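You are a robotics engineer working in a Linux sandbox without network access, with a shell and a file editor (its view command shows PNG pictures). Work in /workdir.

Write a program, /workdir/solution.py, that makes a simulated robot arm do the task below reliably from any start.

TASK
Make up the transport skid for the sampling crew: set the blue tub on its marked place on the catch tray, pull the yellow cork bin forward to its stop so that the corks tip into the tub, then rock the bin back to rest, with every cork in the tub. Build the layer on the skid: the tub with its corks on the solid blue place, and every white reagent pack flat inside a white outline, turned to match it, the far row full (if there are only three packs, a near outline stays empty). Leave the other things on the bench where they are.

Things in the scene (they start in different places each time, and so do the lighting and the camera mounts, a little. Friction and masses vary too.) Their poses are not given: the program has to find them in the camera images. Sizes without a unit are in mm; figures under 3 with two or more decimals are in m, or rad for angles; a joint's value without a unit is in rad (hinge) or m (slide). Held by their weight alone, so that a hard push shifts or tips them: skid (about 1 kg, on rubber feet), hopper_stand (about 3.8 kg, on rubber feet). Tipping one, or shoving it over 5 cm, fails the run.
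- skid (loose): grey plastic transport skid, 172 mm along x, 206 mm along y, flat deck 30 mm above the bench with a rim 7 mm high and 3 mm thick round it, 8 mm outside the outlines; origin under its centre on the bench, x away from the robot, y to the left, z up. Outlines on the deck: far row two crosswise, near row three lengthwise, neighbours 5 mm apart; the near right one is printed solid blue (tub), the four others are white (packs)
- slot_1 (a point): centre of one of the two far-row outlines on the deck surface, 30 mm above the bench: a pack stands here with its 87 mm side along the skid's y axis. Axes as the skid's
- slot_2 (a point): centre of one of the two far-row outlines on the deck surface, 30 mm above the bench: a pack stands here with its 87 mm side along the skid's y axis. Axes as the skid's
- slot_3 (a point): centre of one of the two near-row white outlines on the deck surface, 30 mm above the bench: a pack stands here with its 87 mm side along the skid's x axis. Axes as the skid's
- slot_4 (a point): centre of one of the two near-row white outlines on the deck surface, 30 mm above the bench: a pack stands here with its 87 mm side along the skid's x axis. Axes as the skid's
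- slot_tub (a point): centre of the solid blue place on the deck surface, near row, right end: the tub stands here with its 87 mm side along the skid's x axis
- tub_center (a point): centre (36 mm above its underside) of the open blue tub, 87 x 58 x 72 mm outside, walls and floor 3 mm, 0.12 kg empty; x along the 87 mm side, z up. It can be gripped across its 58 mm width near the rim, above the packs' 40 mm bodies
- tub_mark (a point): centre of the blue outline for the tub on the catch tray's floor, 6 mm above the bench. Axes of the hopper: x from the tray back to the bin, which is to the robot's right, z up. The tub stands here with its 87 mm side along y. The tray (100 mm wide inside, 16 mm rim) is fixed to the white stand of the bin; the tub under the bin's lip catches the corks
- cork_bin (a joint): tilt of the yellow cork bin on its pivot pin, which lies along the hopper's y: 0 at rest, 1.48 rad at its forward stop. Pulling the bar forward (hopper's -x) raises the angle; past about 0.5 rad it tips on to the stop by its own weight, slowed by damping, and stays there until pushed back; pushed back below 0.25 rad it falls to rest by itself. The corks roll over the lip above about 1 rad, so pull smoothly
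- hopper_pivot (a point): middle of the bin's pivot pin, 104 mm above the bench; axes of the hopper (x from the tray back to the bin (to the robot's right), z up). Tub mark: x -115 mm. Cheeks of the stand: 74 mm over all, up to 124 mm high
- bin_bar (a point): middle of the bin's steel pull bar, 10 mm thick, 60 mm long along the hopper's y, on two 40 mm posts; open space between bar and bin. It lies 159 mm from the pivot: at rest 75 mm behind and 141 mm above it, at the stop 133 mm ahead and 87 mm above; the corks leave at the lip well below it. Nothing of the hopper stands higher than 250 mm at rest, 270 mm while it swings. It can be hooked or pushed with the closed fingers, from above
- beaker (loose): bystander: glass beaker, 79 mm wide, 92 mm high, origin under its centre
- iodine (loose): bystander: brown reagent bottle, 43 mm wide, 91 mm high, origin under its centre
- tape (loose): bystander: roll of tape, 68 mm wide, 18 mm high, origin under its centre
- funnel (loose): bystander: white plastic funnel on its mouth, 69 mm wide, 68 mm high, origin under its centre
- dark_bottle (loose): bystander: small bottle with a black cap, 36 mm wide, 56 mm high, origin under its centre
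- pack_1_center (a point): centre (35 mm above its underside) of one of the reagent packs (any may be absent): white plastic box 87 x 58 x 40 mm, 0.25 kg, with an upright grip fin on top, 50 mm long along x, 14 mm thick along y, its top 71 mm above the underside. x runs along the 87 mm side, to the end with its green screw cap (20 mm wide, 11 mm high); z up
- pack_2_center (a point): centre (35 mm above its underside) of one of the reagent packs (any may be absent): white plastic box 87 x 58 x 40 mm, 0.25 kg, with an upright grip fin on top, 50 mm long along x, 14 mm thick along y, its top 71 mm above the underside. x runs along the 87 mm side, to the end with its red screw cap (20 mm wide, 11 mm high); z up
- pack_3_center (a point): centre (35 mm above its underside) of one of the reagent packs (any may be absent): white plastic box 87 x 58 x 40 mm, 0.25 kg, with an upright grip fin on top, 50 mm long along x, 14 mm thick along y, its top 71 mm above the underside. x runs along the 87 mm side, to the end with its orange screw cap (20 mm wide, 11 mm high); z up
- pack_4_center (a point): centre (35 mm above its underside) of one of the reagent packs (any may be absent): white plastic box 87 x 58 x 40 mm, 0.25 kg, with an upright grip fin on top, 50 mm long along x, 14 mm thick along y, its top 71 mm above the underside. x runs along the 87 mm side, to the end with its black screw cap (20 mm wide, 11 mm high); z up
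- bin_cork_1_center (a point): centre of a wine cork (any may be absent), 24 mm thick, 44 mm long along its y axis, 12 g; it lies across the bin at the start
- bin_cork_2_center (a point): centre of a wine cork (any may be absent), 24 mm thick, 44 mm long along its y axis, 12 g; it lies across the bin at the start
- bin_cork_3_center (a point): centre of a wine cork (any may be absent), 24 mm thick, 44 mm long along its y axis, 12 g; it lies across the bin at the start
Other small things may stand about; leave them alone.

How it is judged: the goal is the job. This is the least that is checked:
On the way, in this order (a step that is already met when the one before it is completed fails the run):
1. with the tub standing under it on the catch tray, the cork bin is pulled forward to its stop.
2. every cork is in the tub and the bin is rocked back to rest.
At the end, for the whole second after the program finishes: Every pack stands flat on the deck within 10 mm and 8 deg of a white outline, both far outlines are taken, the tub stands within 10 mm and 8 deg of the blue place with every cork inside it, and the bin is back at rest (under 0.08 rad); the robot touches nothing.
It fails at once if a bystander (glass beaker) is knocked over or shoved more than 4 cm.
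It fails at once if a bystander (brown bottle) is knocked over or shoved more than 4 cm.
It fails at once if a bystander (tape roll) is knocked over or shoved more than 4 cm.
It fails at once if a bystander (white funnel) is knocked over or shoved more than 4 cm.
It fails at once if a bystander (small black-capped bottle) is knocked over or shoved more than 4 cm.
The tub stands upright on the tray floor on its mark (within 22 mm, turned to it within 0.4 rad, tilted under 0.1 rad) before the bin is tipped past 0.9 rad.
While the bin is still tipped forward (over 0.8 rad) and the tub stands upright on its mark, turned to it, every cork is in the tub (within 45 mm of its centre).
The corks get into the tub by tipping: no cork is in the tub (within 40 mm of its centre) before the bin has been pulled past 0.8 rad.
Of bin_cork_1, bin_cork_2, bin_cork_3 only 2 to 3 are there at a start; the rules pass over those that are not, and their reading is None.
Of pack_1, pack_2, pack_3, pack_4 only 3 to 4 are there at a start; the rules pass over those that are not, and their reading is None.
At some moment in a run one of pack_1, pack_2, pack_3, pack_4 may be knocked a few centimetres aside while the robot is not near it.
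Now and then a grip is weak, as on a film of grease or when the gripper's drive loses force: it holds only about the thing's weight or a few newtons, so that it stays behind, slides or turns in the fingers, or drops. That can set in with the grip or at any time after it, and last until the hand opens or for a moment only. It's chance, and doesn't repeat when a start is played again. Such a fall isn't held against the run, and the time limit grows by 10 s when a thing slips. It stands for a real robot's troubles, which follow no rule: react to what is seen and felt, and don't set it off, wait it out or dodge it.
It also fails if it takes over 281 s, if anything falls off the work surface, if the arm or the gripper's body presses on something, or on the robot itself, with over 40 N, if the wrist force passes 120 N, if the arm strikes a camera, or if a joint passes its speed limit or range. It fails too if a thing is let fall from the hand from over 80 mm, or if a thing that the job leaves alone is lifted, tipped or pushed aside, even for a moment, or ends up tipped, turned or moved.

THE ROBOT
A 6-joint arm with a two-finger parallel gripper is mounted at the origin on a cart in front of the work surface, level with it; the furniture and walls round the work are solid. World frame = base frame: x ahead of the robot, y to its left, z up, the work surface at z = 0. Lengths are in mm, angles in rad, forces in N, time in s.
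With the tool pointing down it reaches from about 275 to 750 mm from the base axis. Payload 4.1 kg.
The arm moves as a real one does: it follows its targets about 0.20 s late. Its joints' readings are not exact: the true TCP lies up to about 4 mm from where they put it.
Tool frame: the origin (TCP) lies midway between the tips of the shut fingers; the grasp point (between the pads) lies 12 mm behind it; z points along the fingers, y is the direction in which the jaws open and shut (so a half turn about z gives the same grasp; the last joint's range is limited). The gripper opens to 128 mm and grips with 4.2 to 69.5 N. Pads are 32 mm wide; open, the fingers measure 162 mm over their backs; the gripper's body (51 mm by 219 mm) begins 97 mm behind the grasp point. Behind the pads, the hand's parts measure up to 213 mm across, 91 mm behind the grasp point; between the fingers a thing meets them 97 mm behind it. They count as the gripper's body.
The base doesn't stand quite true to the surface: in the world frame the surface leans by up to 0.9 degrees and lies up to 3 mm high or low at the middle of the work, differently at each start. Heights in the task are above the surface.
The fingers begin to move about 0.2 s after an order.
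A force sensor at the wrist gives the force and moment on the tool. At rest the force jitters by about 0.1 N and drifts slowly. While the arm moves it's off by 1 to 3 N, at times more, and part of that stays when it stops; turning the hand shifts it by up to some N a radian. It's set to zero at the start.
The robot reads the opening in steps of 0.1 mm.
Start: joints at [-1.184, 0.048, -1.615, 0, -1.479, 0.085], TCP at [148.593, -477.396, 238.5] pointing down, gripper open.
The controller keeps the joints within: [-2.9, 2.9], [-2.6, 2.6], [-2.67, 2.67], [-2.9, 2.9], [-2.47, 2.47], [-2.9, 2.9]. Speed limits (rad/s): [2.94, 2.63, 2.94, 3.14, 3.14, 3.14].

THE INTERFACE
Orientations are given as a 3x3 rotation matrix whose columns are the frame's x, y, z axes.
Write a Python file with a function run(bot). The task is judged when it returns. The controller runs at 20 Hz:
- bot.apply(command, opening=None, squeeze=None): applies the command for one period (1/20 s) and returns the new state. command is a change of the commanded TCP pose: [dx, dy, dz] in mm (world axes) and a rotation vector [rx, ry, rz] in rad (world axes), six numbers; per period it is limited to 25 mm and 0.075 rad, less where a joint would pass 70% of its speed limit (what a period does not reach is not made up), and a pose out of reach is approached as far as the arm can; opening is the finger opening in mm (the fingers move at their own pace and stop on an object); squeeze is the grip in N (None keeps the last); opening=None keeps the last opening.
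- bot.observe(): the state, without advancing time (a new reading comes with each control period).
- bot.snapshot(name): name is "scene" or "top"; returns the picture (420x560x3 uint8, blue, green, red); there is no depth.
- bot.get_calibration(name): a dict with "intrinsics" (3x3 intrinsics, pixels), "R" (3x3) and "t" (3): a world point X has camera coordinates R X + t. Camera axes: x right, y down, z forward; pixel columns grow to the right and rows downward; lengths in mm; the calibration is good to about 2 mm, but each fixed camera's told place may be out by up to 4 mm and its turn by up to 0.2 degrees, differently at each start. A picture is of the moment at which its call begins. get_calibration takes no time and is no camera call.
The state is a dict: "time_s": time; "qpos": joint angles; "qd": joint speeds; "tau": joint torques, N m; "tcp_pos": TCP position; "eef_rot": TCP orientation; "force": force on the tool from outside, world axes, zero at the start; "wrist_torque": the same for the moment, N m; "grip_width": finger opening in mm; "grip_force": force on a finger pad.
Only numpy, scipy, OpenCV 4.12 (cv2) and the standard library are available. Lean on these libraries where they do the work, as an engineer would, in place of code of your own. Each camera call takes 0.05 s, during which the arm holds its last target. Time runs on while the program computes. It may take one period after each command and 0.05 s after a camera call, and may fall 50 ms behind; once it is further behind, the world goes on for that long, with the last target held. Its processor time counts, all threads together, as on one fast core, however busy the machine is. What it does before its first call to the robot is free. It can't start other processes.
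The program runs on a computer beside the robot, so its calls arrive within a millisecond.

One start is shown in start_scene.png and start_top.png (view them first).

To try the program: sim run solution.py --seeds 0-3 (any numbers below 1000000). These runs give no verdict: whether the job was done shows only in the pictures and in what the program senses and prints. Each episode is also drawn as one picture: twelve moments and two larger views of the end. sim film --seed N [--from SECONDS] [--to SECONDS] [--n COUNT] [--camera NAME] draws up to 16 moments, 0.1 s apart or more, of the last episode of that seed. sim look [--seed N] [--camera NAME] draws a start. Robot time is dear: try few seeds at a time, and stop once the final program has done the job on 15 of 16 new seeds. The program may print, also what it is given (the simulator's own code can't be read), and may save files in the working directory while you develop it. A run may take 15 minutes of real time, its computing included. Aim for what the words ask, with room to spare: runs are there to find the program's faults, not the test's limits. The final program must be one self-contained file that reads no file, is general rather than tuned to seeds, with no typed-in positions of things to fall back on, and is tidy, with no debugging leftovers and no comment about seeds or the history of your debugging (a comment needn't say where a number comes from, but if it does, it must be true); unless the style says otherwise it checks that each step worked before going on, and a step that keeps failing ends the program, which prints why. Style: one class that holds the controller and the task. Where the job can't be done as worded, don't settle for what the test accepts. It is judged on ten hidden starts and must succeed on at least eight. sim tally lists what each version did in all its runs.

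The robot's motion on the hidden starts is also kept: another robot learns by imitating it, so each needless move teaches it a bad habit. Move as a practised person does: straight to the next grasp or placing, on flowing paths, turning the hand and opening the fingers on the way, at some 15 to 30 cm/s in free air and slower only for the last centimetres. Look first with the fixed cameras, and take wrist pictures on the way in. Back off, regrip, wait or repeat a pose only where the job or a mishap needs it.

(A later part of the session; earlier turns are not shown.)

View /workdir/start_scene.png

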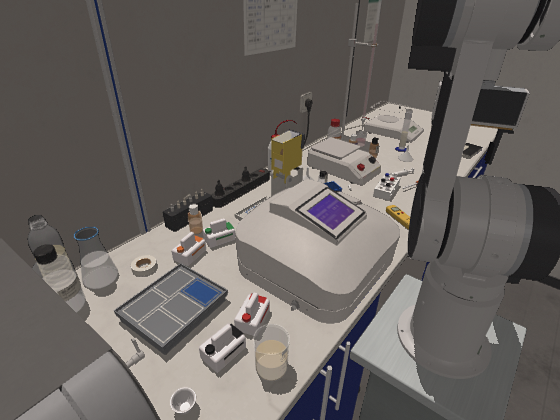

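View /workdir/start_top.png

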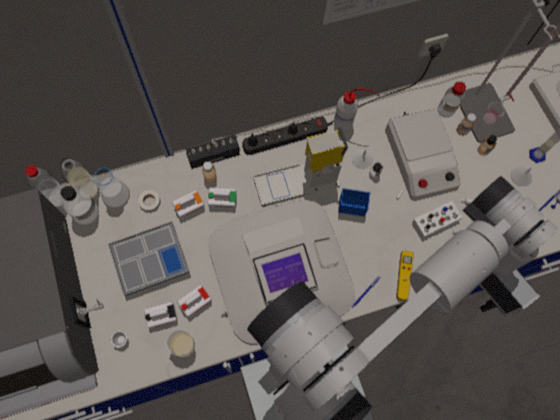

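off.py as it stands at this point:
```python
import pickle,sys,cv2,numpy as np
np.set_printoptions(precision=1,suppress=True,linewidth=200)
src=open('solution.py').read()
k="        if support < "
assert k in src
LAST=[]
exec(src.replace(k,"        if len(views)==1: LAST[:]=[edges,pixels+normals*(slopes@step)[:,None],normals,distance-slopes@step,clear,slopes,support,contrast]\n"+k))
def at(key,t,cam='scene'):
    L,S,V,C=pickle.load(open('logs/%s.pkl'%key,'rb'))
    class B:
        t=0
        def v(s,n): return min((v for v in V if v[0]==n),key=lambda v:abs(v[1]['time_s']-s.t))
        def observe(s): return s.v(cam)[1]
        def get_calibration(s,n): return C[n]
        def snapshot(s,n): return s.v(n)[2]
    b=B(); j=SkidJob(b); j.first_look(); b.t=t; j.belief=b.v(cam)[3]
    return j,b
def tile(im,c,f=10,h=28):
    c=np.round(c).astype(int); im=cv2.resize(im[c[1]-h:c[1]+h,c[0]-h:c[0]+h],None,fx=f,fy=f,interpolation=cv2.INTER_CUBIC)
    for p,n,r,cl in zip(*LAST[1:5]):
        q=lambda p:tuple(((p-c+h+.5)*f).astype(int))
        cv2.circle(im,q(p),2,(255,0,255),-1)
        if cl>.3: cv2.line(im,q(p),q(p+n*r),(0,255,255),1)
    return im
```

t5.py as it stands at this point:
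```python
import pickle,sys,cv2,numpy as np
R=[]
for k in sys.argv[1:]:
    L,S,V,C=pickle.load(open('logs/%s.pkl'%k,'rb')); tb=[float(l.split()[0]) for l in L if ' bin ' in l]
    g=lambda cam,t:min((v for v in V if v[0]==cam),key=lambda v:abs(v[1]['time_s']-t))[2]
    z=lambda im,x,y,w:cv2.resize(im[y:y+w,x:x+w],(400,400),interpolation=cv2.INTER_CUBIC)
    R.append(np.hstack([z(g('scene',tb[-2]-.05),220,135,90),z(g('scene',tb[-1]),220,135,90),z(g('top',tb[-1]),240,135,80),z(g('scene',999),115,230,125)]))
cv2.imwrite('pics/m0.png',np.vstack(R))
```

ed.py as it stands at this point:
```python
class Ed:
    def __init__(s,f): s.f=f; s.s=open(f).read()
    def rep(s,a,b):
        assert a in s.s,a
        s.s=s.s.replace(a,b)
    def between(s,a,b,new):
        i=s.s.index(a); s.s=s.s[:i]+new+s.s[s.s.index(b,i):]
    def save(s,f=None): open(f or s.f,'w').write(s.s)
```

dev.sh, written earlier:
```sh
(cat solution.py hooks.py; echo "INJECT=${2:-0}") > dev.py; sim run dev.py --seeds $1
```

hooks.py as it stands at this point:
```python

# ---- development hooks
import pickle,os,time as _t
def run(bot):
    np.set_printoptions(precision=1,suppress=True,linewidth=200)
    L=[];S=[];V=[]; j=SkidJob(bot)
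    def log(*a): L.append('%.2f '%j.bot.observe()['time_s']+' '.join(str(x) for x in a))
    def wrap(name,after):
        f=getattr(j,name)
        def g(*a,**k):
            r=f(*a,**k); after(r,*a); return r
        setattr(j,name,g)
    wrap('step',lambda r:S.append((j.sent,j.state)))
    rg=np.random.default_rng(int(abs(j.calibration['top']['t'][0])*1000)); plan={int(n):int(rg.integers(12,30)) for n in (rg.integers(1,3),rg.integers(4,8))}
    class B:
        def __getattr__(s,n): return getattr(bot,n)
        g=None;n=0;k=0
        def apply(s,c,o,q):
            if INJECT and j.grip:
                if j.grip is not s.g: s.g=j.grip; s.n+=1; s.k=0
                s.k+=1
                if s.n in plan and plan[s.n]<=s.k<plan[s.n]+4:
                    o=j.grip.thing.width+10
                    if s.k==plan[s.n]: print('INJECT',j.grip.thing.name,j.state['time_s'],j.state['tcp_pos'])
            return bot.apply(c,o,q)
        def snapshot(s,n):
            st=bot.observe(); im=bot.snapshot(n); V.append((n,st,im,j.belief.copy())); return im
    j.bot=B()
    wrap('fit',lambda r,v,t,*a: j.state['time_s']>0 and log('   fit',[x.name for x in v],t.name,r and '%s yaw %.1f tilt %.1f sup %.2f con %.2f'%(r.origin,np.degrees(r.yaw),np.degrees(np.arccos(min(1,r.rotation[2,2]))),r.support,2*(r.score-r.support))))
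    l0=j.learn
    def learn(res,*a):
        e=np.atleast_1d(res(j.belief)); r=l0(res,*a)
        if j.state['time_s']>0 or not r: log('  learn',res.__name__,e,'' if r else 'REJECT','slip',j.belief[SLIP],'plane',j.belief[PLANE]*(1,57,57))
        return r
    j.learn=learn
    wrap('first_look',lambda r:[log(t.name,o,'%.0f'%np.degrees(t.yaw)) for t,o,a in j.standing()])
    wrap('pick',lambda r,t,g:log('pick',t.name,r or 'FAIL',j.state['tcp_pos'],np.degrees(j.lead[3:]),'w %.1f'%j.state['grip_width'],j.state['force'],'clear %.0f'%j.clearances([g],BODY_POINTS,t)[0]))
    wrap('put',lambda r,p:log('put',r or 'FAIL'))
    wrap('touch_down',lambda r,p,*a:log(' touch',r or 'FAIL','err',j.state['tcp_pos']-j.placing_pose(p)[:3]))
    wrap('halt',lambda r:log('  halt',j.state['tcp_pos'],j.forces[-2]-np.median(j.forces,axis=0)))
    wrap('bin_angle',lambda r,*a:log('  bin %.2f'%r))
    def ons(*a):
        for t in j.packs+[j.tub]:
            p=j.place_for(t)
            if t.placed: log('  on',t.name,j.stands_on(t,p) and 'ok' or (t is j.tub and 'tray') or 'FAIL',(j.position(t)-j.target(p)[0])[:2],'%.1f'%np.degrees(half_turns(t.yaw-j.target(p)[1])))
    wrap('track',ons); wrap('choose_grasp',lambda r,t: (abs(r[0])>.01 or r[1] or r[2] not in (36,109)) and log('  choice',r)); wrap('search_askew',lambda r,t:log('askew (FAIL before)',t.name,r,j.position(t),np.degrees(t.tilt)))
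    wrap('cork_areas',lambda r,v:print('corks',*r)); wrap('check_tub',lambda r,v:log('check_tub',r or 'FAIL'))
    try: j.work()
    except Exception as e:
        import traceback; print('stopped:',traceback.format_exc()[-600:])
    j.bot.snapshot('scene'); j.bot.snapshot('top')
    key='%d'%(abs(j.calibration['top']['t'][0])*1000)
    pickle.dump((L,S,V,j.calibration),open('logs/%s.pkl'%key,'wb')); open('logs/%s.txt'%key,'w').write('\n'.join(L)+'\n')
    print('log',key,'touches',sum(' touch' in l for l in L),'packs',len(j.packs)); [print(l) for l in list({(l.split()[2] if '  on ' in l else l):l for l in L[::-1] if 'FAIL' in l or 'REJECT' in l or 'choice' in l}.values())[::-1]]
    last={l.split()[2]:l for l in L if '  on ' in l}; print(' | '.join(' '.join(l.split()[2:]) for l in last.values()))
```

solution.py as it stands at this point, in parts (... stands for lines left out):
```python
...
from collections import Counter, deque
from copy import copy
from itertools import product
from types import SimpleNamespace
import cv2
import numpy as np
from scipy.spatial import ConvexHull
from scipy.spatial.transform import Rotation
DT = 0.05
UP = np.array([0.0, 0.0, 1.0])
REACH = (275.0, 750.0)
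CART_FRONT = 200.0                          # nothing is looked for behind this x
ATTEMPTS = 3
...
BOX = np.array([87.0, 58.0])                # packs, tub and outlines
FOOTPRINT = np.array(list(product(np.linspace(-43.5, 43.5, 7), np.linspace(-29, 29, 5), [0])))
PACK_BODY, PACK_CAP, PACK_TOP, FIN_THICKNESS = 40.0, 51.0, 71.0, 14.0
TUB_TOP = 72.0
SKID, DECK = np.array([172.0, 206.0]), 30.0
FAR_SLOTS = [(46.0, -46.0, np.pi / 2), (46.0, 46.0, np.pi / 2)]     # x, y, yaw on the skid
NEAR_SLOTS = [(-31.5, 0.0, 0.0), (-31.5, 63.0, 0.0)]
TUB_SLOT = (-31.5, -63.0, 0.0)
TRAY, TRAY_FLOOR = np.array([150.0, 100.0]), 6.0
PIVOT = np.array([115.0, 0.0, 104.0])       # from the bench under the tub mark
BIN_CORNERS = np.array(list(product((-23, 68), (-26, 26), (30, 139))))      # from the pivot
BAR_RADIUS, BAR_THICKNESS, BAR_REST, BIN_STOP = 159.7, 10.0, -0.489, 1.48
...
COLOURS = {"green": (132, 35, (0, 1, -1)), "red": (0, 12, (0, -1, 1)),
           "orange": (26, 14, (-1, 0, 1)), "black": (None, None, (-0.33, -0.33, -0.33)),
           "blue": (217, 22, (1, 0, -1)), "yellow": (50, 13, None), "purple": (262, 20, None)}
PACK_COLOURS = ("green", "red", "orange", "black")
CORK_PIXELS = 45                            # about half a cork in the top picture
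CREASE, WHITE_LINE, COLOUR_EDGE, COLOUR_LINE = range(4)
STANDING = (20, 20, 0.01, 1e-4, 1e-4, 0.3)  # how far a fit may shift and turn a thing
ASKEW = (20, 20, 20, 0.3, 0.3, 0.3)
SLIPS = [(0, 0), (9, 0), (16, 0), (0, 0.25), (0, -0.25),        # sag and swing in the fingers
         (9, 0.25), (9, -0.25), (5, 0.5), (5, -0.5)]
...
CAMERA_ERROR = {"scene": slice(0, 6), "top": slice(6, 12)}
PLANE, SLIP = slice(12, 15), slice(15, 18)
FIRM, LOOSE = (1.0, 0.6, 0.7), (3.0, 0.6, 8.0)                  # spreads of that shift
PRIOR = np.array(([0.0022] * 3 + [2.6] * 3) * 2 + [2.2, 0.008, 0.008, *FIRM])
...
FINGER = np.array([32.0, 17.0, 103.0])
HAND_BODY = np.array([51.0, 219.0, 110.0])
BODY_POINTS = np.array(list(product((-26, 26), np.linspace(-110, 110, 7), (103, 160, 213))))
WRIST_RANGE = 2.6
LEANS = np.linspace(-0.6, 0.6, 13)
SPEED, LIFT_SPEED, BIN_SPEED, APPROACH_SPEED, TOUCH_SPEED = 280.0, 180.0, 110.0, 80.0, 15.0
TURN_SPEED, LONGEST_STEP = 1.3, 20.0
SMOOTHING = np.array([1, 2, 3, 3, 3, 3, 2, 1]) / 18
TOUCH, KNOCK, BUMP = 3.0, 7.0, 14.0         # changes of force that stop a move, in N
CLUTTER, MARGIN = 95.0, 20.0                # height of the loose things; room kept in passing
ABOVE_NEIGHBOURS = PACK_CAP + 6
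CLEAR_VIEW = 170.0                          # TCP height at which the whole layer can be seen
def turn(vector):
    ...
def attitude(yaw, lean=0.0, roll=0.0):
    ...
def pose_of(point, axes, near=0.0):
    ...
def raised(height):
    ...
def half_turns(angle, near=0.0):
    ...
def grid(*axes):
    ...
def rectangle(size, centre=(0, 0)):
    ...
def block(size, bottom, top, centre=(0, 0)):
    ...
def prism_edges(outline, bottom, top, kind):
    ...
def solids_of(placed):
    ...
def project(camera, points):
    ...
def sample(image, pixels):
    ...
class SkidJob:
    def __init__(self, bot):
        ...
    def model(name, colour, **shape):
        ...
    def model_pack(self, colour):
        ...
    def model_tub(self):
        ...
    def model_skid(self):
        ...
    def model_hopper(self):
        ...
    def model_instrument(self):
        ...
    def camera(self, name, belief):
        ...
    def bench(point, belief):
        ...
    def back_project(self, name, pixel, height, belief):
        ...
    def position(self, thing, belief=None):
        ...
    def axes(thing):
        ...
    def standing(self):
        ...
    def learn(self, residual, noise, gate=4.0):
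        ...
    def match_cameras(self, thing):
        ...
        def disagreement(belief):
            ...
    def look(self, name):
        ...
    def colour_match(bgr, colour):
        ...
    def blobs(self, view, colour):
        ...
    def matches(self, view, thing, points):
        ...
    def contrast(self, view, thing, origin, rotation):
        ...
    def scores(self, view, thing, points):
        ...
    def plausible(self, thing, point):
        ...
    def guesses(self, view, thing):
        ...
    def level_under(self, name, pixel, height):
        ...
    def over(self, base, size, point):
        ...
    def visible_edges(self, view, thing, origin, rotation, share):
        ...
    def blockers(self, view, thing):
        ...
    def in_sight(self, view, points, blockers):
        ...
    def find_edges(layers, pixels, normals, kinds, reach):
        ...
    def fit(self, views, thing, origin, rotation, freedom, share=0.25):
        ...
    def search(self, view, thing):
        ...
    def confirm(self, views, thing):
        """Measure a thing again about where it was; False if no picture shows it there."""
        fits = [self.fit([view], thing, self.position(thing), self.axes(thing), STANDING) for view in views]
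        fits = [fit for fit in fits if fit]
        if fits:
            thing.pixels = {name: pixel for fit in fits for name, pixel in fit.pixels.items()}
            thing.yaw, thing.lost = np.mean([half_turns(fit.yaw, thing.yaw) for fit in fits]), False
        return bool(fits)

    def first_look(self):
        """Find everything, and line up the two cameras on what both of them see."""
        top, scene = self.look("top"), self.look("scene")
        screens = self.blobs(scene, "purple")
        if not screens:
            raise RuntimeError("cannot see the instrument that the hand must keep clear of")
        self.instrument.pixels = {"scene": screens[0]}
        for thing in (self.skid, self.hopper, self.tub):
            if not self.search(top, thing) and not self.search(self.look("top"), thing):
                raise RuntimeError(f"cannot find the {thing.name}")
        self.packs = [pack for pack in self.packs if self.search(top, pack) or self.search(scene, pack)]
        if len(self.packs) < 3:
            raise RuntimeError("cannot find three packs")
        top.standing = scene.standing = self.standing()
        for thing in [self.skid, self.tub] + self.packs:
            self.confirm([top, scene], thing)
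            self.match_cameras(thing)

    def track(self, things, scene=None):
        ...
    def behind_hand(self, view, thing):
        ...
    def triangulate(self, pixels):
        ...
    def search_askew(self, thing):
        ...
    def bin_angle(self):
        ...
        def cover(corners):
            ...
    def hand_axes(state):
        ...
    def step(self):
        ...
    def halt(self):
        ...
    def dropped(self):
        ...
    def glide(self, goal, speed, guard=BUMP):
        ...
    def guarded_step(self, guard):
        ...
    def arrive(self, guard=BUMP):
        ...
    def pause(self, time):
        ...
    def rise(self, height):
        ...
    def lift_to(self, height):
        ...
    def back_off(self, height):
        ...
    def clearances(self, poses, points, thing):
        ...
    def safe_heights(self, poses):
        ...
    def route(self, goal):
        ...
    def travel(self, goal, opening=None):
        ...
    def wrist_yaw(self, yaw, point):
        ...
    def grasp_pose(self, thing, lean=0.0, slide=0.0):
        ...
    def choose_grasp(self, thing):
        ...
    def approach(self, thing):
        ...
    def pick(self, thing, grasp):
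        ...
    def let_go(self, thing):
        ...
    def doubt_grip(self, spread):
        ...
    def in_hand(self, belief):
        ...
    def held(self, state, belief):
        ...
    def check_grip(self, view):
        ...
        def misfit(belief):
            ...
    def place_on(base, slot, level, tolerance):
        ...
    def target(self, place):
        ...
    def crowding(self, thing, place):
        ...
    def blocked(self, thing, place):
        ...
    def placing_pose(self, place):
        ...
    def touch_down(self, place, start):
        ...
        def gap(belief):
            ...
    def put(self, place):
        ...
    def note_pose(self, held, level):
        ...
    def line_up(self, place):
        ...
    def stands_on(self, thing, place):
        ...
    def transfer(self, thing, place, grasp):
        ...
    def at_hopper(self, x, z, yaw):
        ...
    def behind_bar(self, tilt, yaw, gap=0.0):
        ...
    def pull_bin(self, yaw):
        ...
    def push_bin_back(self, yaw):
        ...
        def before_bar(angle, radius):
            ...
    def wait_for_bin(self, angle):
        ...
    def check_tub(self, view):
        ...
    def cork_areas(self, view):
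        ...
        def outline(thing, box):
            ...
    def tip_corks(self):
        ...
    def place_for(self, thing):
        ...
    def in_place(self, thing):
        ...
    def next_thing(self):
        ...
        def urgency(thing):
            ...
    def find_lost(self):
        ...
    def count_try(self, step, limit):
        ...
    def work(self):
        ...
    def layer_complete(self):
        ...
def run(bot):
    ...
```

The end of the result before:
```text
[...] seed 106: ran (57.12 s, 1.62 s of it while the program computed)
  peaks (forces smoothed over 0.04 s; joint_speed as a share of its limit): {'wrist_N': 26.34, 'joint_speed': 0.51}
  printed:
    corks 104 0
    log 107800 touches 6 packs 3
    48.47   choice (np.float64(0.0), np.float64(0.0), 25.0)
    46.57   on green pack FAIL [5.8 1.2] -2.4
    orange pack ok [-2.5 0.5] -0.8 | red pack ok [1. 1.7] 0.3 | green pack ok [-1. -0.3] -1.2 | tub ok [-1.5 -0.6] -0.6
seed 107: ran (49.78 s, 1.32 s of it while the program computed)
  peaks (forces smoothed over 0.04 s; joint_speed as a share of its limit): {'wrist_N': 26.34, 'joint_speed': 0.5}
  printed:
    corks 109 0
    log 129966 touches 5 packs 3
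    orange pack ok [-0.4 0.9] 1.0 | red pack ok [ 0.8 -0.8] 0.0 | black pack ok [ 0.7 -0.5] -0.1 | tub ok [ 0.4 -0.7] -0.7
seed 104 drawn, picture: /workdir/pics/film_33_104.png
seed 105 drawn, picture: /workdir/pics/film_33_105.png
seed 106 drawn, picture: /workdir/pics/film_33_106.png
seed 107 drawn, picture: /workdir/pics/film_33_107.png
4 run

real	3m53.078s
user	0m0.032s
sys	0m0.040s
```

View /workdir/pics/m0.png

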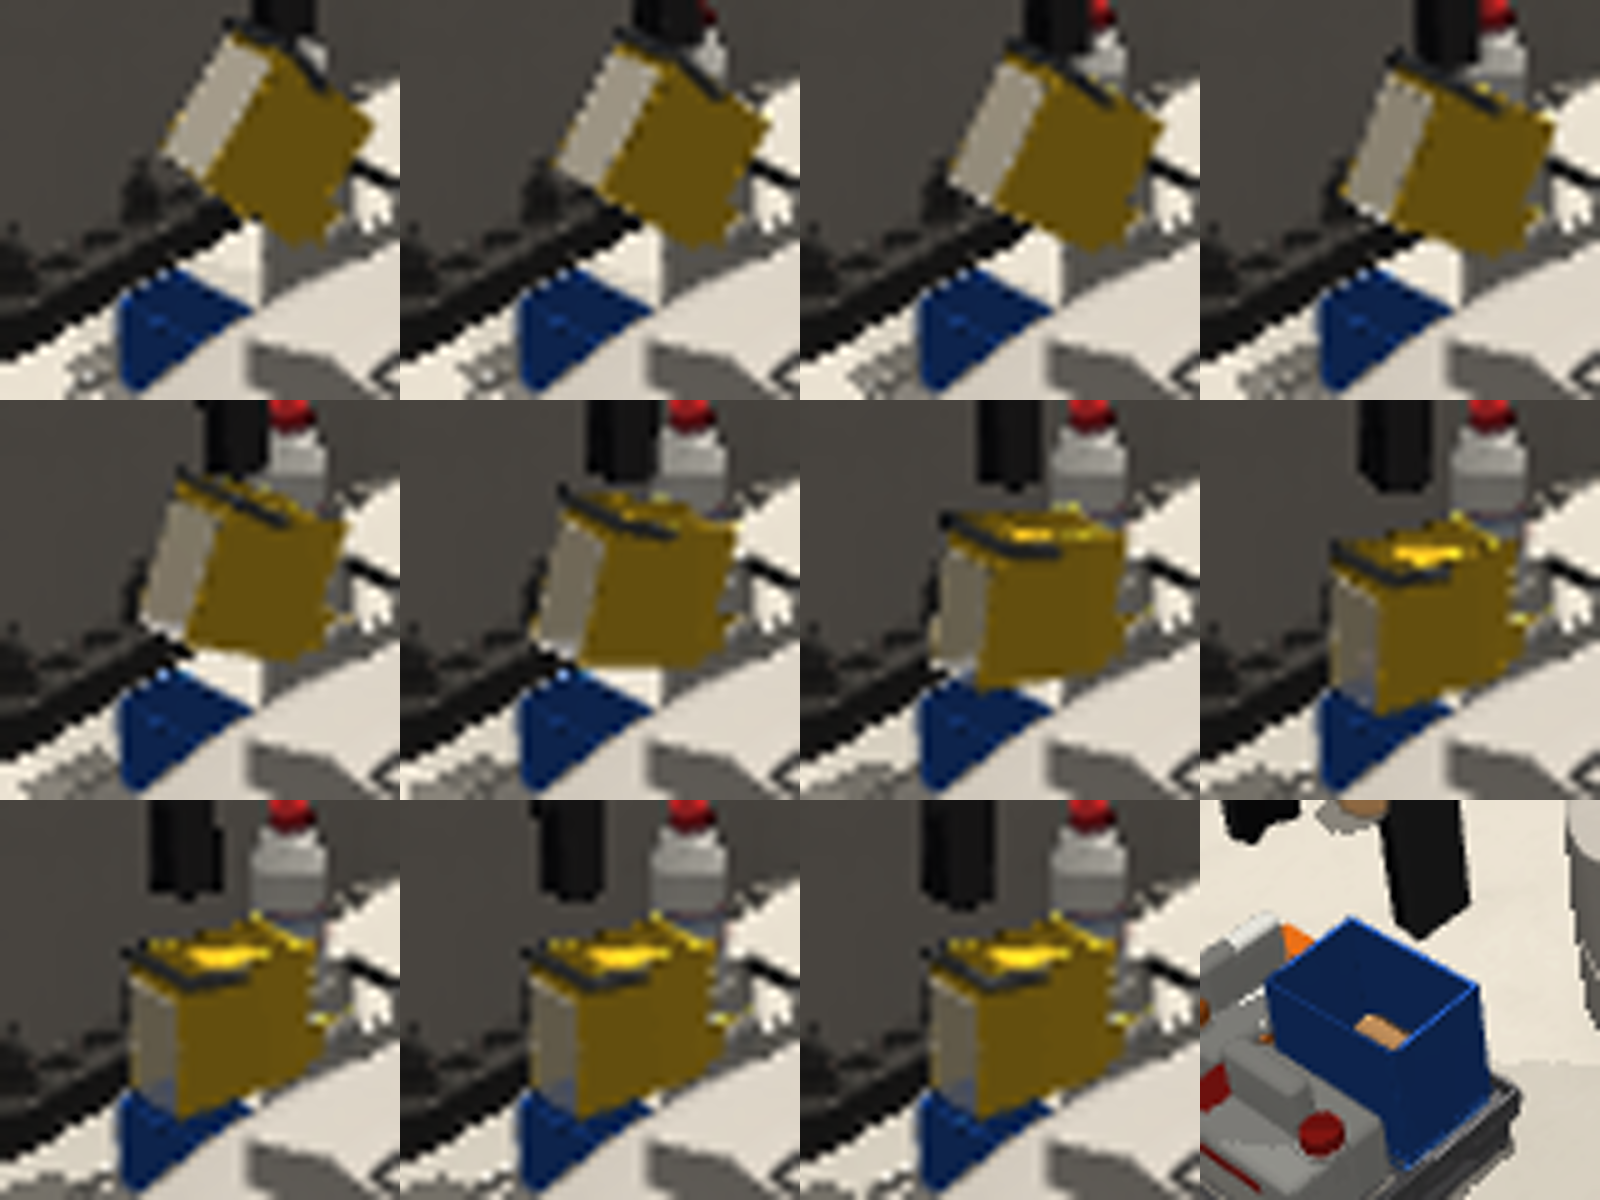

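```bash
cd /workdir; head -12 logs/178411.txt; grep -E "learn|touch|pick|fit.* tub" logs/178411.txt; echo; grep -E "on (black|orange)|touch" logs/124895.txt | uniq -f1 | head -30; cat > t7.py <<'E'
from off import *
j,b=at('178411',0); j.belief[:]=0; T=[]
vs=[j.look('top'),j.look('scene')]
for t in [j.skid,j.tub]+j.packs:
    fs=[]
    for v in vs:
        f=j.fit([v],t,j.position(t),j.axes(t),STANDING); fs.append(f)
        if f and t is not j.skid: T.append(tile(b.snapshot(v.name),f.pixels[v.name],7))
    print(t.name,[(f.origin,round(f.support,2)) for f in fs if f])
T+=[T[0]*0]*4
cv2.imwrite('pics/m1.png',np.vstack([np.hstack(T[i:i+4]) for i in (0,4,8)]))
E
python3 t7.py; python3 t5.py 124895 178411 107800 129966
```

View /workdir/pics/m0.png

```text
1.16   learn disagreement [-0.2  9.8] REJECT slip [0. 0. 0.] plane [ 1.1  0.4 -0.6]
1.16   learn disagreement [-0.8 10.1] REJECT slip [0. 0. 0.] plane [ 1.1  0.4 -0.6]
1.16 skid [557.2 344.1  -2. ] 0
1.16 hopper [ 657.4 -120.     3.8] -97
1.16 instrument [339.6 -31.8   0.2] 0
1.16 tub [ 520.2 -312.8    4.7] 73
1.16 green pack [672.3  54.6   2. ] 97
1.16 red pack [374.5 340.4  -3.5] 90
1.16 orange pack [374.6 234.4  -2.4] 99
1.16 black pack [658.8 165.6   0.7] 72
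4.36    fit ['scene'] green pack [672.1  54.3   2. ] yaw 95.7 tilt 0.0 sup 0.73 con 0.85
5.61 pick green pack True [672.9  53.8  51.5] [-84.3   0.    0. ] w 13.9 [ 1.1  0.1 -1.8] clear 15
1.16   learn disagreement [-0.2  9.8] REJECT slip [0. 0. 0.] plane [ 1.1  0.4 -0.6]
1.16   learn disagreement [-0.8 10.1] REJECT slip [0. 0. 0.] plane [ 1.1  0.4 -0.6]
5.61 pick green pack True [672.9  53.8  51.5] [-84.3   0.    0. ] w 13.9 [ 1.1  0.1 -1.8] clear 15
7.76   learn misfit [-1.4 -0.2]  slip [ 0.4 -0.   0. ] plane [ 0.6  0.4 -0.7]
9.41   learn gap [3.8]  slip [ 0.7 -0.  -0.5] plane [ 0.5  0.3 -0.1]
9.41  touch True err [ 3.3 -1.9  0.5]
10.61   learn gap [0.5]  slip [ 0.7 -0.  -0.5] plane [ 0.5  0.3 -0. ]
10.61  touch True err [ 0.3 -0.7  0.3]
13.21 pick black pack True [660.5 165.1  50.4] [-109.3    0.     0. ] w 13.9 [ 0.8 -0.1 -1.6] clear 35
15.26   learn misfit [-0.8  0.1]  slip [ 0.8 -0.1 -0.1] plane [ 0.2  0.3 -0.1]
16.91   learn gap [0.8]  slip [ 0.8 -0.1 -0.4] plane [0.1 0.3 0. ]
16.91  touch True err [ 0.8 -0.6  0.3]
19.81 pick red pack True [374.6 341.4  48.7] [-89.6   0.    0. ] w 13.9 [ 0.2 -0.2 -2.9] clear 80
22.31   learn misfit [-0.2  0.3]  slip [ 0.1 -0.   0.1] plane [ 0.2  0.2 -0. ]
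24.01   learn gap [-0.8]  slip [-0.1  0.   0.3] plane [ 0.3  0.  -0. ]
24.01  touch True err [-0.2 -0.5 -0.2]
27.22 pick orange pack True [374.5 235.8  49.2] [-81.   0.   0.] w 13.9 [-0.2  0.6  0.6] clear 48
29.57   learn misfit [-0.5 -1.5]  slip [-0.5  0.  -3.7] plane [ 0.3  0.  -0. ]
31.32   learn gap [1.]  slip [ 0.3 -0.1 -4.6] plane [ 0.3  0.1 -0. ]
31.32  touch True err [ 1.3 -0.7  0.1]
34.82    fit ['scene'] tub [ 527.9 -322.1    0.5] yaw 72.8 tilt 0.0 sup 0.85 con 0.75
35.52    fit ['scene'] tub [ 527.  -322.     0.5] yaw 74.0 tilt 0.0 sup 0.77 con 0.75
36.77 pick tub True [ 527.6 -322.7   55.7] [-16.   0.   0.] w 86.9 [-0.1 -0.   1.6] clear 19
39.42    fit ['scene'] tub [ 663.2 -116.2  105.8] yaw -6.9 tilt 0.0 sup 1.00 con 1.00
39.42   learn misfit [ 2.  -0.2]  slip [-0.5  0.1 -0.1] plane [-0.  -0.1 -0.1]
41.27   learn gap [0.]  slip [-0.5  0.1 -0.1] plane [-0.  -0.1 -0.1]
41.27  touch True err [ 0.3 -0.7  0. ]
43.67    fit ['top'] tub [ 658.1 -113.4    6. ] yaw -7.4 tilt 0.0 sup 0.98 con 1.00
50.22    fit ['top'] tub [ 658.2 -113.2    6. ] yaw -7.2 tilt 0.0 sup 0.99 con 0.92
53.82 pick red pack True [516.4 347.5  78.2] [0.5 0.  0. ] w 13.9 [ 0.9 -0.4 -3.1] clear 80
54.92   learn misfit [0.2 0.1]  slip [0.2 0.1 0.1] plane [-0.  -0.1 -0.1]
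56.62   learn gap [-0.1]  slip [0.2 0.1 0.1] plane [-0.  -0.1 -0.1]
56.62  touch True err [ 0.3 -0.4 -0.1]
60.27 pick tub True [ 658.7 -113.9   61.4] [82.8  0.   0. ] w 86.9 [ 0.2 -0.1  2. ] clear 19
63.17    fit ['scene'] tub [529.1 272.8 112.1] yaw 0.4 tilt 0.2 sup 0.98 con 0.92
63.17   learn misfit [-2.4  1.8] REJECT slip [0. 0. 0.] plane [-0.  -0.1 -0.1]
63.17   learn misfit [-2.4  1.8]  slip [-5.6  0.1  1.3] plane [-0.4 -0.1 -0.1]
64.82   learn gap [2.]  slip [-6.2 -0.1 -0.3] plane [-0.3 -0.1 -0.1]
64.82  touch True err [ 1.  -1.3  0.3]
66.17    fit ['scene'] tub [524.9 279.9  29.1] yaw -0.9 tilt 0.0 sup 0.95 con 0.87

10.10  touch True err [-3.   1.6 -0.2]
11.30  touch True err [ 0.1 -0.3 -0.1]
11.50   on black pack ok [ 0.1 -0.3] -0.0
13.70   on black pack ok [-1.8  0.7] -1.3
15.90   on black pack ok [-1.4  0.1] 0.5
17.45  touch True err [ 1.  -0.7  0.3]
17.65   on orange pack ok [ 1.  -0.7] 0.0
17.65   on black pack ok [-1.3  0.1] 0.5
19.10   on orange pack ok [ 1.  -0.7] 0.0
19.10   on black pack ok [-1.3  0.1] 0.5
20.25   on orange pack ok [ 0.7 -1.3] -0.5
20.25   on black pack ok [-1.3  0.1] 0.5
22.95   on orange pack ok [ 0.7 -1.2] -0.5
22.95   on black pack ok [-1.4  0.1] 0.5
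24.55  touch True err [ 0.3 -0.6  0.1]
24.75   on orange pack ok [ 0.6 -1.2] -0.5
24.75   on black pack ok [-1.4  0.1] 0.5
27.75   on orange pack ok [ 0.6 -1.2] -0.5
27.75   on black pack ok [-1.4  0.1] 0.5
28.91   on orange pack ok [ 0.7 -1.2] -0.4
28.91   on black pack ok [-1.4 -0.2] -0.2
33.96  touch True err [ 0.3 -1.   0.2]
34.22   on orange pack ok [ 3.6 -1. ] 1.7
34.22   on black pack ok [ 2.9 -2.4] -3.2
43.02   on orange pack ok [ 3.5 -1. ] 1.8
43.02   on black pack ok [ 2.9 -2.5] -3.3
45.27   on orange pack ok [ 3.5 -1. ] 1.8
45.27   on black pack ok [ 2.9 -2.5] -3.3
46.33   on orange pack ok [ 3.5 -1. ] 1.8
46.33   on black pack ok [ 2.9 -2.5] -3.3
skid [(array([557.6, 343.1,   0. ]), np.float64(0.94)), (array([558.7, 332.3,   0. ]), np.float64(1.0))]
tub [(array([ 523.9, -314.1,   -0. ]), np.float64(0.99))]
green pack [(array([675.7,  58.5,   0. ]), np.float64(0.75)), (array([678.9,  46.4,   0. ]), np.float64(0.73))]
red pack [(array([374.7, 349.5,   0. ]), np.float64(0.81)), (array([374.4, 338.6,   0. ]), np.float64(0.8))]
orange pack [(array([374.4, 244.1,   0. ]), np.float64(0.84)), (array([375.1, 231.8,   0. ]), np.float64(0.78))]
black pack [(array([661. , 168.7,   0. ]), np.float64(0.73)), (array([663.7, 159.7,   0. ]), np.float64(0.79))]
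```

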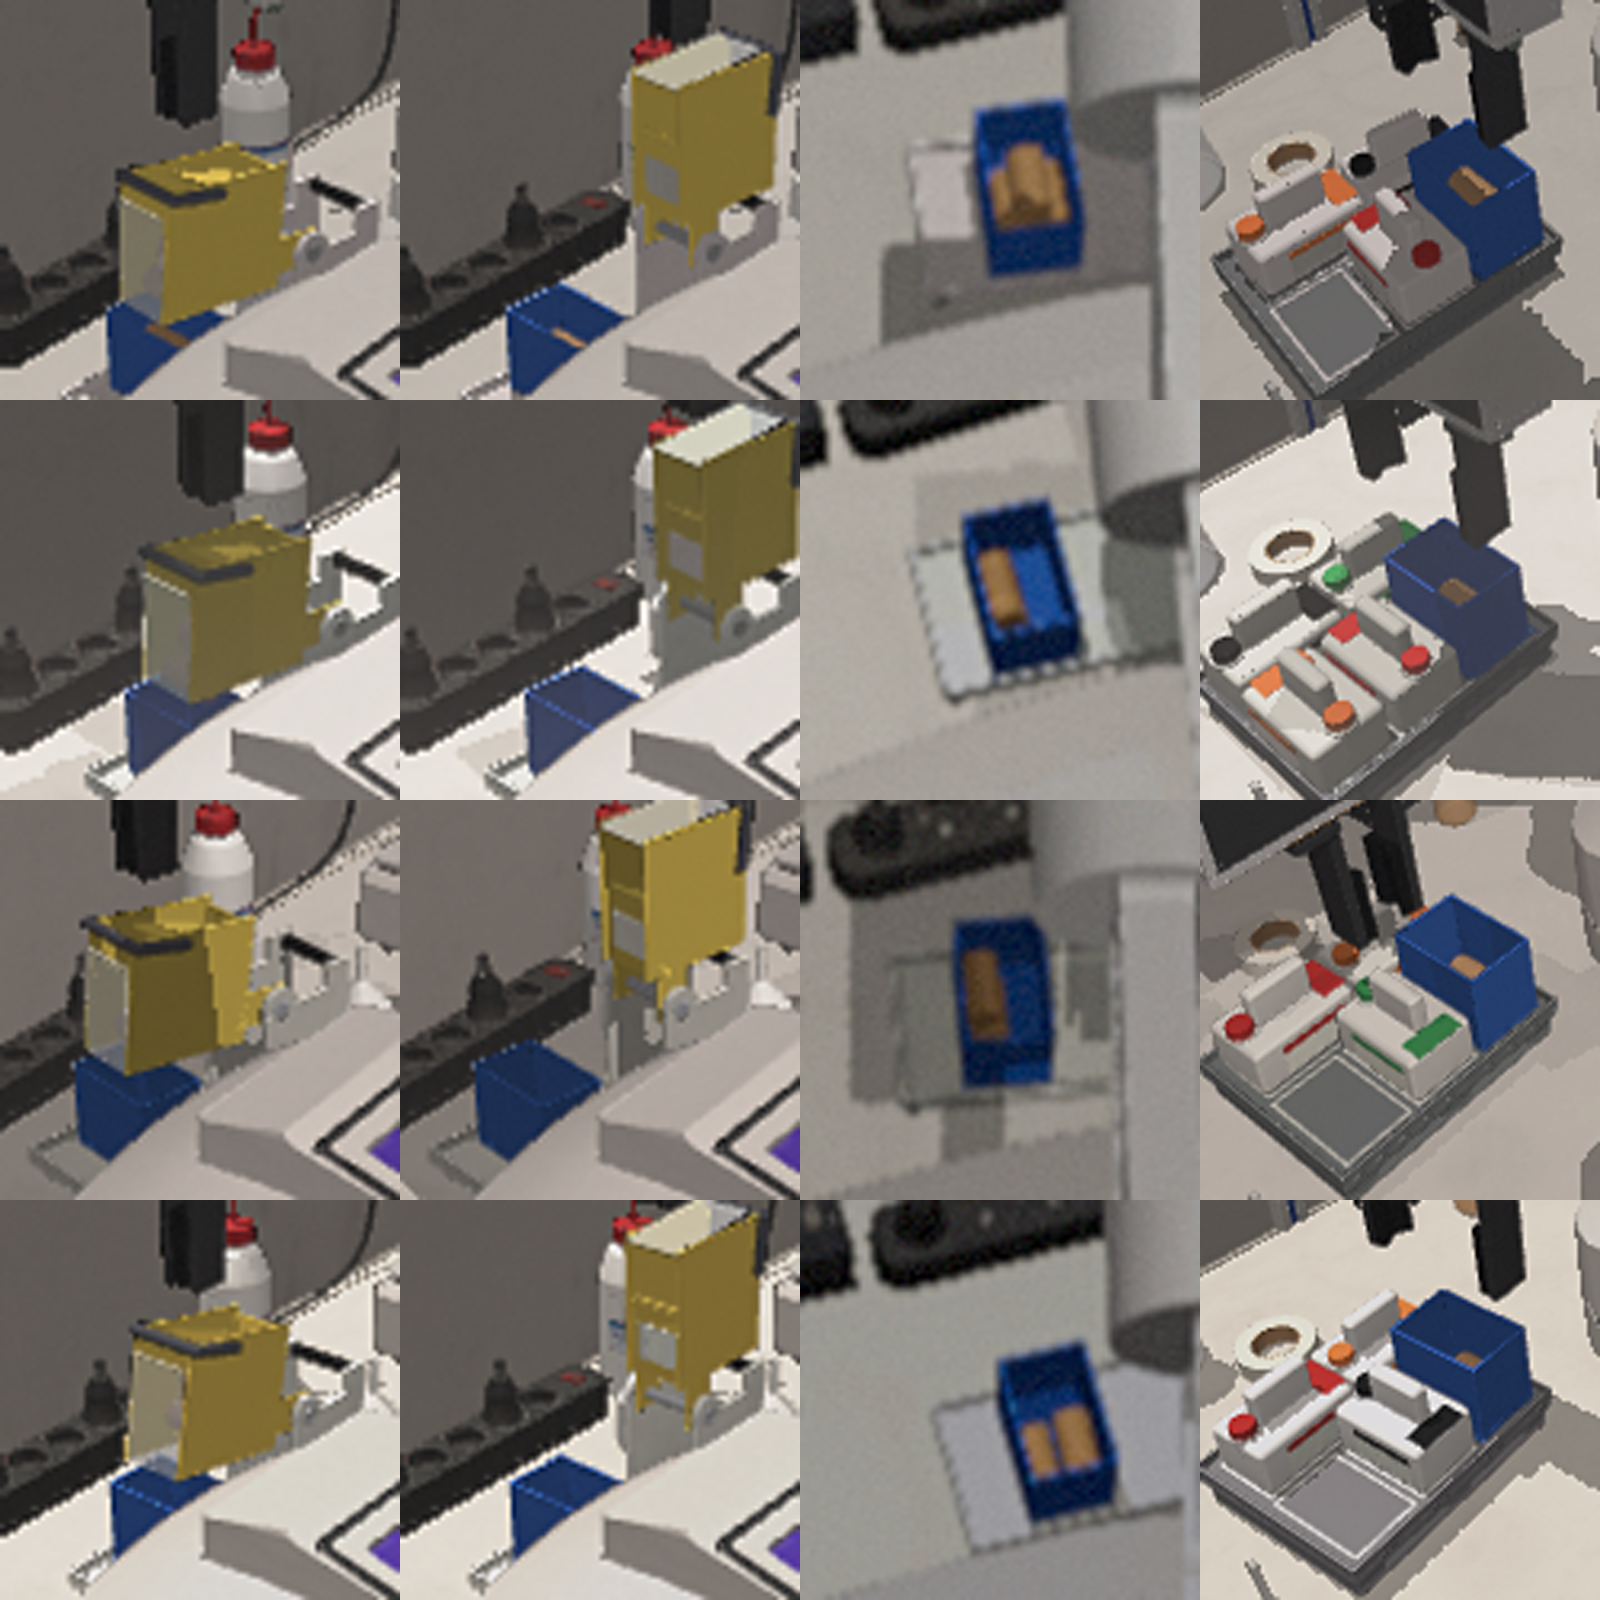

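```bash
cd /workdir; python3 - <<'E'
from ed import Ed
e=Ed('solution.py')
e.rep('''        for thing in [self.skid, self.tub] + self.packs:
            self.confirm([top, scene], thing)
            self.match_cameras(thing)
''','''        self.measure_skid(scene)
        self.match_cameras(self.skid)
        for thing in [self.tub] + self.packs:
            self.confirm([top, scene], thing)
            self.match_cameras(thing)

    def measure_skid(self, view):
        """Find the skid in the second camera, which may be out by more than its lines are apart."""
        skid, steps = self.skid, np.arange(-21, 22, 1.5)
        origins = self.position(skid) + grid(steps, steps, [0])
        points = origins[:, None] + np.r_[skid.on, skid.off] @ self.axes(skid).T
        fit = self.fit([view], skid, origins[self.scores(view, skid, points).argmax()], self.axes(skid), STANDING)
        if fit and fit.support > skid.certain:
            skid.pixels.update(fit.pixels)
            skid.yaw = (skid.yaw + fit.yaw) / 2
''')
e.rep('''        fits = [self.fit([view], thing, self.position(thing), self.axes(thing), STANDING) for view in views]
''','''        share = 0.25 if thing.placed else 0.4
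        fits = [self.fit([view], thing, self.position(thing), self.axes(thing), STANDING, share) for view in views]
''')
e.save()
e=Ed('hooks.py')
e.rep("    key='%d'","""    if INJECT==0 and RETIP:
        yaw=j.wrist_yaw(j.hopper.yaw,j.position(j.hopper)); h=j.behind_bar(0,yaw,14); j.travel(h,0.); j.glide(h,80); j.pull_bin(yaw); j.pause(2); j.push_bin_back(yaw); j.rise(40); j.glide(np.r_[450,-400,300,j.lead[3:]],250); j.pause(1); j.bot.snapshot('top')
    key='%d'"""); e.save()
E
echo '(cat solution.py hooks.py; echo "INJECT=${2:-0};RETIP=${3:-0}") > dev.py; sim run dev.py --seeds $1' > dev.sh
cat > chk.py <<'E'
from off import *
import glob,os
for k in sys.argv[1:] or [os.path.basename(f)[:-4] for f in sorted(glob.glob('logs/[0-9]*.pkl'),key=os.path.getmtime)]:
    j,b=at(k,0); v=j.look('scene'); s=j.skid; p0=j.position(s)
    fs=[f for d in grid([-12,-6,0,6,12],[-12,-6,0,6,12],[0]) for f in [j.fit([v],s,p0+d,j.axes(s),STANDING)] if f]; f=max(fs,key=lambda f:f.support)
    o='%s skid sup %.2f multistart diff %.1f |'%(k,f.support,np.linalg.norm(f.origin-p0))
    L=pickle.load(open('logs/%s.pkl'%k,'rb'))[0]; b.t=max([float(l.split()[0]) for l in L if '  on ' in l]+[0]); j.belief=b.v('scene')[3]; j.corks_tipped=True
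    used=[]
    for rep in (0,1):
      v=j.look('scene'); res=[]
      if rep==0: v.standing=[]
      for t in [j.tub]+j.packs:
        c=[]
        for sl in ([TUB_SLOT] if t is j.tub else FAR_SLOTS+NEAR_SLOTS):
            og,y=j.target(j.place_on(s,sl,DECK,5))
            for fl in (0,np.pi):
                f=j.fit([v],t,og,attitude(y+fl),STANDING)
                if f: c.append((f.score,f,og,y))
        if c:
            _,f,og,y=max(c,key=lambda c:c[0]); t.pixels,t.yaw,t.level=f.pixels,f.yaw,DECK; res.append(' %.1fmm/%.0f'%(np.linalg.norm((f.origin-og)[:2]),abs(np.degrees(half_turns(f.yaw-y)))))
        else: res.append(' ?')
    print(o,*res)
E
OMP_NUM_THREADS=1 python3 chk.py; sh dev.sh 105,106 0 1
```

```text
155240 skid sup 1.00 multistart diff 0.0 |  1.1mm/1  2.7mm/4  0.7mm/1  4.4mm/0  0.5mm/0
144311 skid sup 0.94 multistart diff 0.0 |  0.2mm/1  0.9mm/2  1.8mm/1  1.3mm/1
112930 skid sup 1.00 multistart diff 0.0 |  1.9mm/1  0.7mm/1  1.5mm/0  2.9mm/1  0.8mm/0
160782 skid sup 1.00 multistart diff 0.0 |  0.9mm/1  1.6mm/0  1.2mm/0  1.8mm/0  0.8mm/0
148176 skid sup 1.00 multistart diff 0.0 |  1.4mm/1  0.3mm/1  2.4mm/0  1.5mm/0  1.9mm/0
133772 skid sup 1.00 multistart diff 0.0 |  0.5mm/1  1.3mm/2  3.6mm/1  0.7mm/0
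129121 skid sup 1.00 multistart diff 0.0 |  0.7mm/0  0.8mm/0  0.8mm/1  0.5mm/1  0.5mm/1
168423 skid sup 0.98 multistart diff 0.0 |  ?  0.8mm/1  1.4mm/1  0.9mm/0
143256 skid sup 1.00 multistart diff 0.0 |  ?  ?  ?  ?
123043 skid sup 1.00 multistart diff 0.0 |  ?  1.1mm/1  0.4mm/1  ?  1.4mm/1
148448 skid sup 1.00 multistart diff 0.0 |  ?  1.9mm/1  0.4mm/0  0.7mm/0
138908 skid sup 1.00 multistart diff 0.0 |  1.5mm/1  0.3mm/0  0.5mm/0  1.3mm/1
162418 skid sup 1.00 multistart diff 0.0 |  1.4mm/1  1.6mm/1  0.9mm/0  1.6mm/0  2.5mm/2
136356 skid sup 1.00 multistart diff 0.0 |  0.8mm/1  1.0mm/2  0.8mm/0  0.6mm/1
133654 skid sup 1.00 multistart diff 0.0 |  0.5mm/0  0.5mm/1  0.7mm/0  0.9mm/0
129966 skid sup 1.00 multistart diff 0.0 |  0.8mm/1  1.1mm/0  0.9mm/1  0.9mm/0
107800 skid sup 1.00 multistart diff 0.0 |  1.6mm/1  1.0mm/1  2.0mm/0  ?
124895 skid sup 1.00 multistart diff 0.0 |  2.2mm/0  1.0mm/1  3.7mm/2  5.0mm/2
178411 skid sup 1.00 multistart diff 0.0 |  6.8mm/1  6.8mm/2  8.7mm/0  ?  7.5mm/1
seed 105: ran (78.53 s, 1.28 s of it while the program computed)
  peaks (forces smoothed over 0.04 s; joint_speed as a share of its limit): {'wrist_N': 26.33, 'joint_speed': 0.51}
  printed:
    corks 129 0
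    log 178411 touches 7 packs 4
    34.53   on red pack FAIL [-8.8  3.4] 0.2
    green pack ok [ 0.4 -0.7] -2.0 | black pack ok [-0. -0.9] 0.3 | red pack ok [-0.2 -0.1] 0.2 | orange pack ok [-1. -0.2] -0.2 | tub ok [ 0.3 -1. ] -0.3
seed 106: ran (72.62 s, 1.02 s of it while the program computed)
  peaks (forces smoothed over 0.04 s; joint_speed as a share of its limit): {'wrist_N': 27.14, 'joint_speed': 0.51}
  printed:
    the red pack slipped from the fingers
    corks 95 0
    log 107800 touches 6 packs 3
    12.61 put FAIL
    50.82   choice (np.float64(0.0), np.float64(0.0), 25.0)
    45.97   on green pack FAIL [6.1 1.4] -2.4
    orange pack ok [-1. 0.3] -2.8 | red pack ok [1.4 1.8] -0.1 | green pack ok [-0.6 -0.2] -1.2 | tub ok [-1.1 -1. ] -0.6
seed 105 drawn, picture: /workdir/pics/film_35_105.png
seed 106 drawn, picture: /workdir/pics/film_35_106.png
2 run
```

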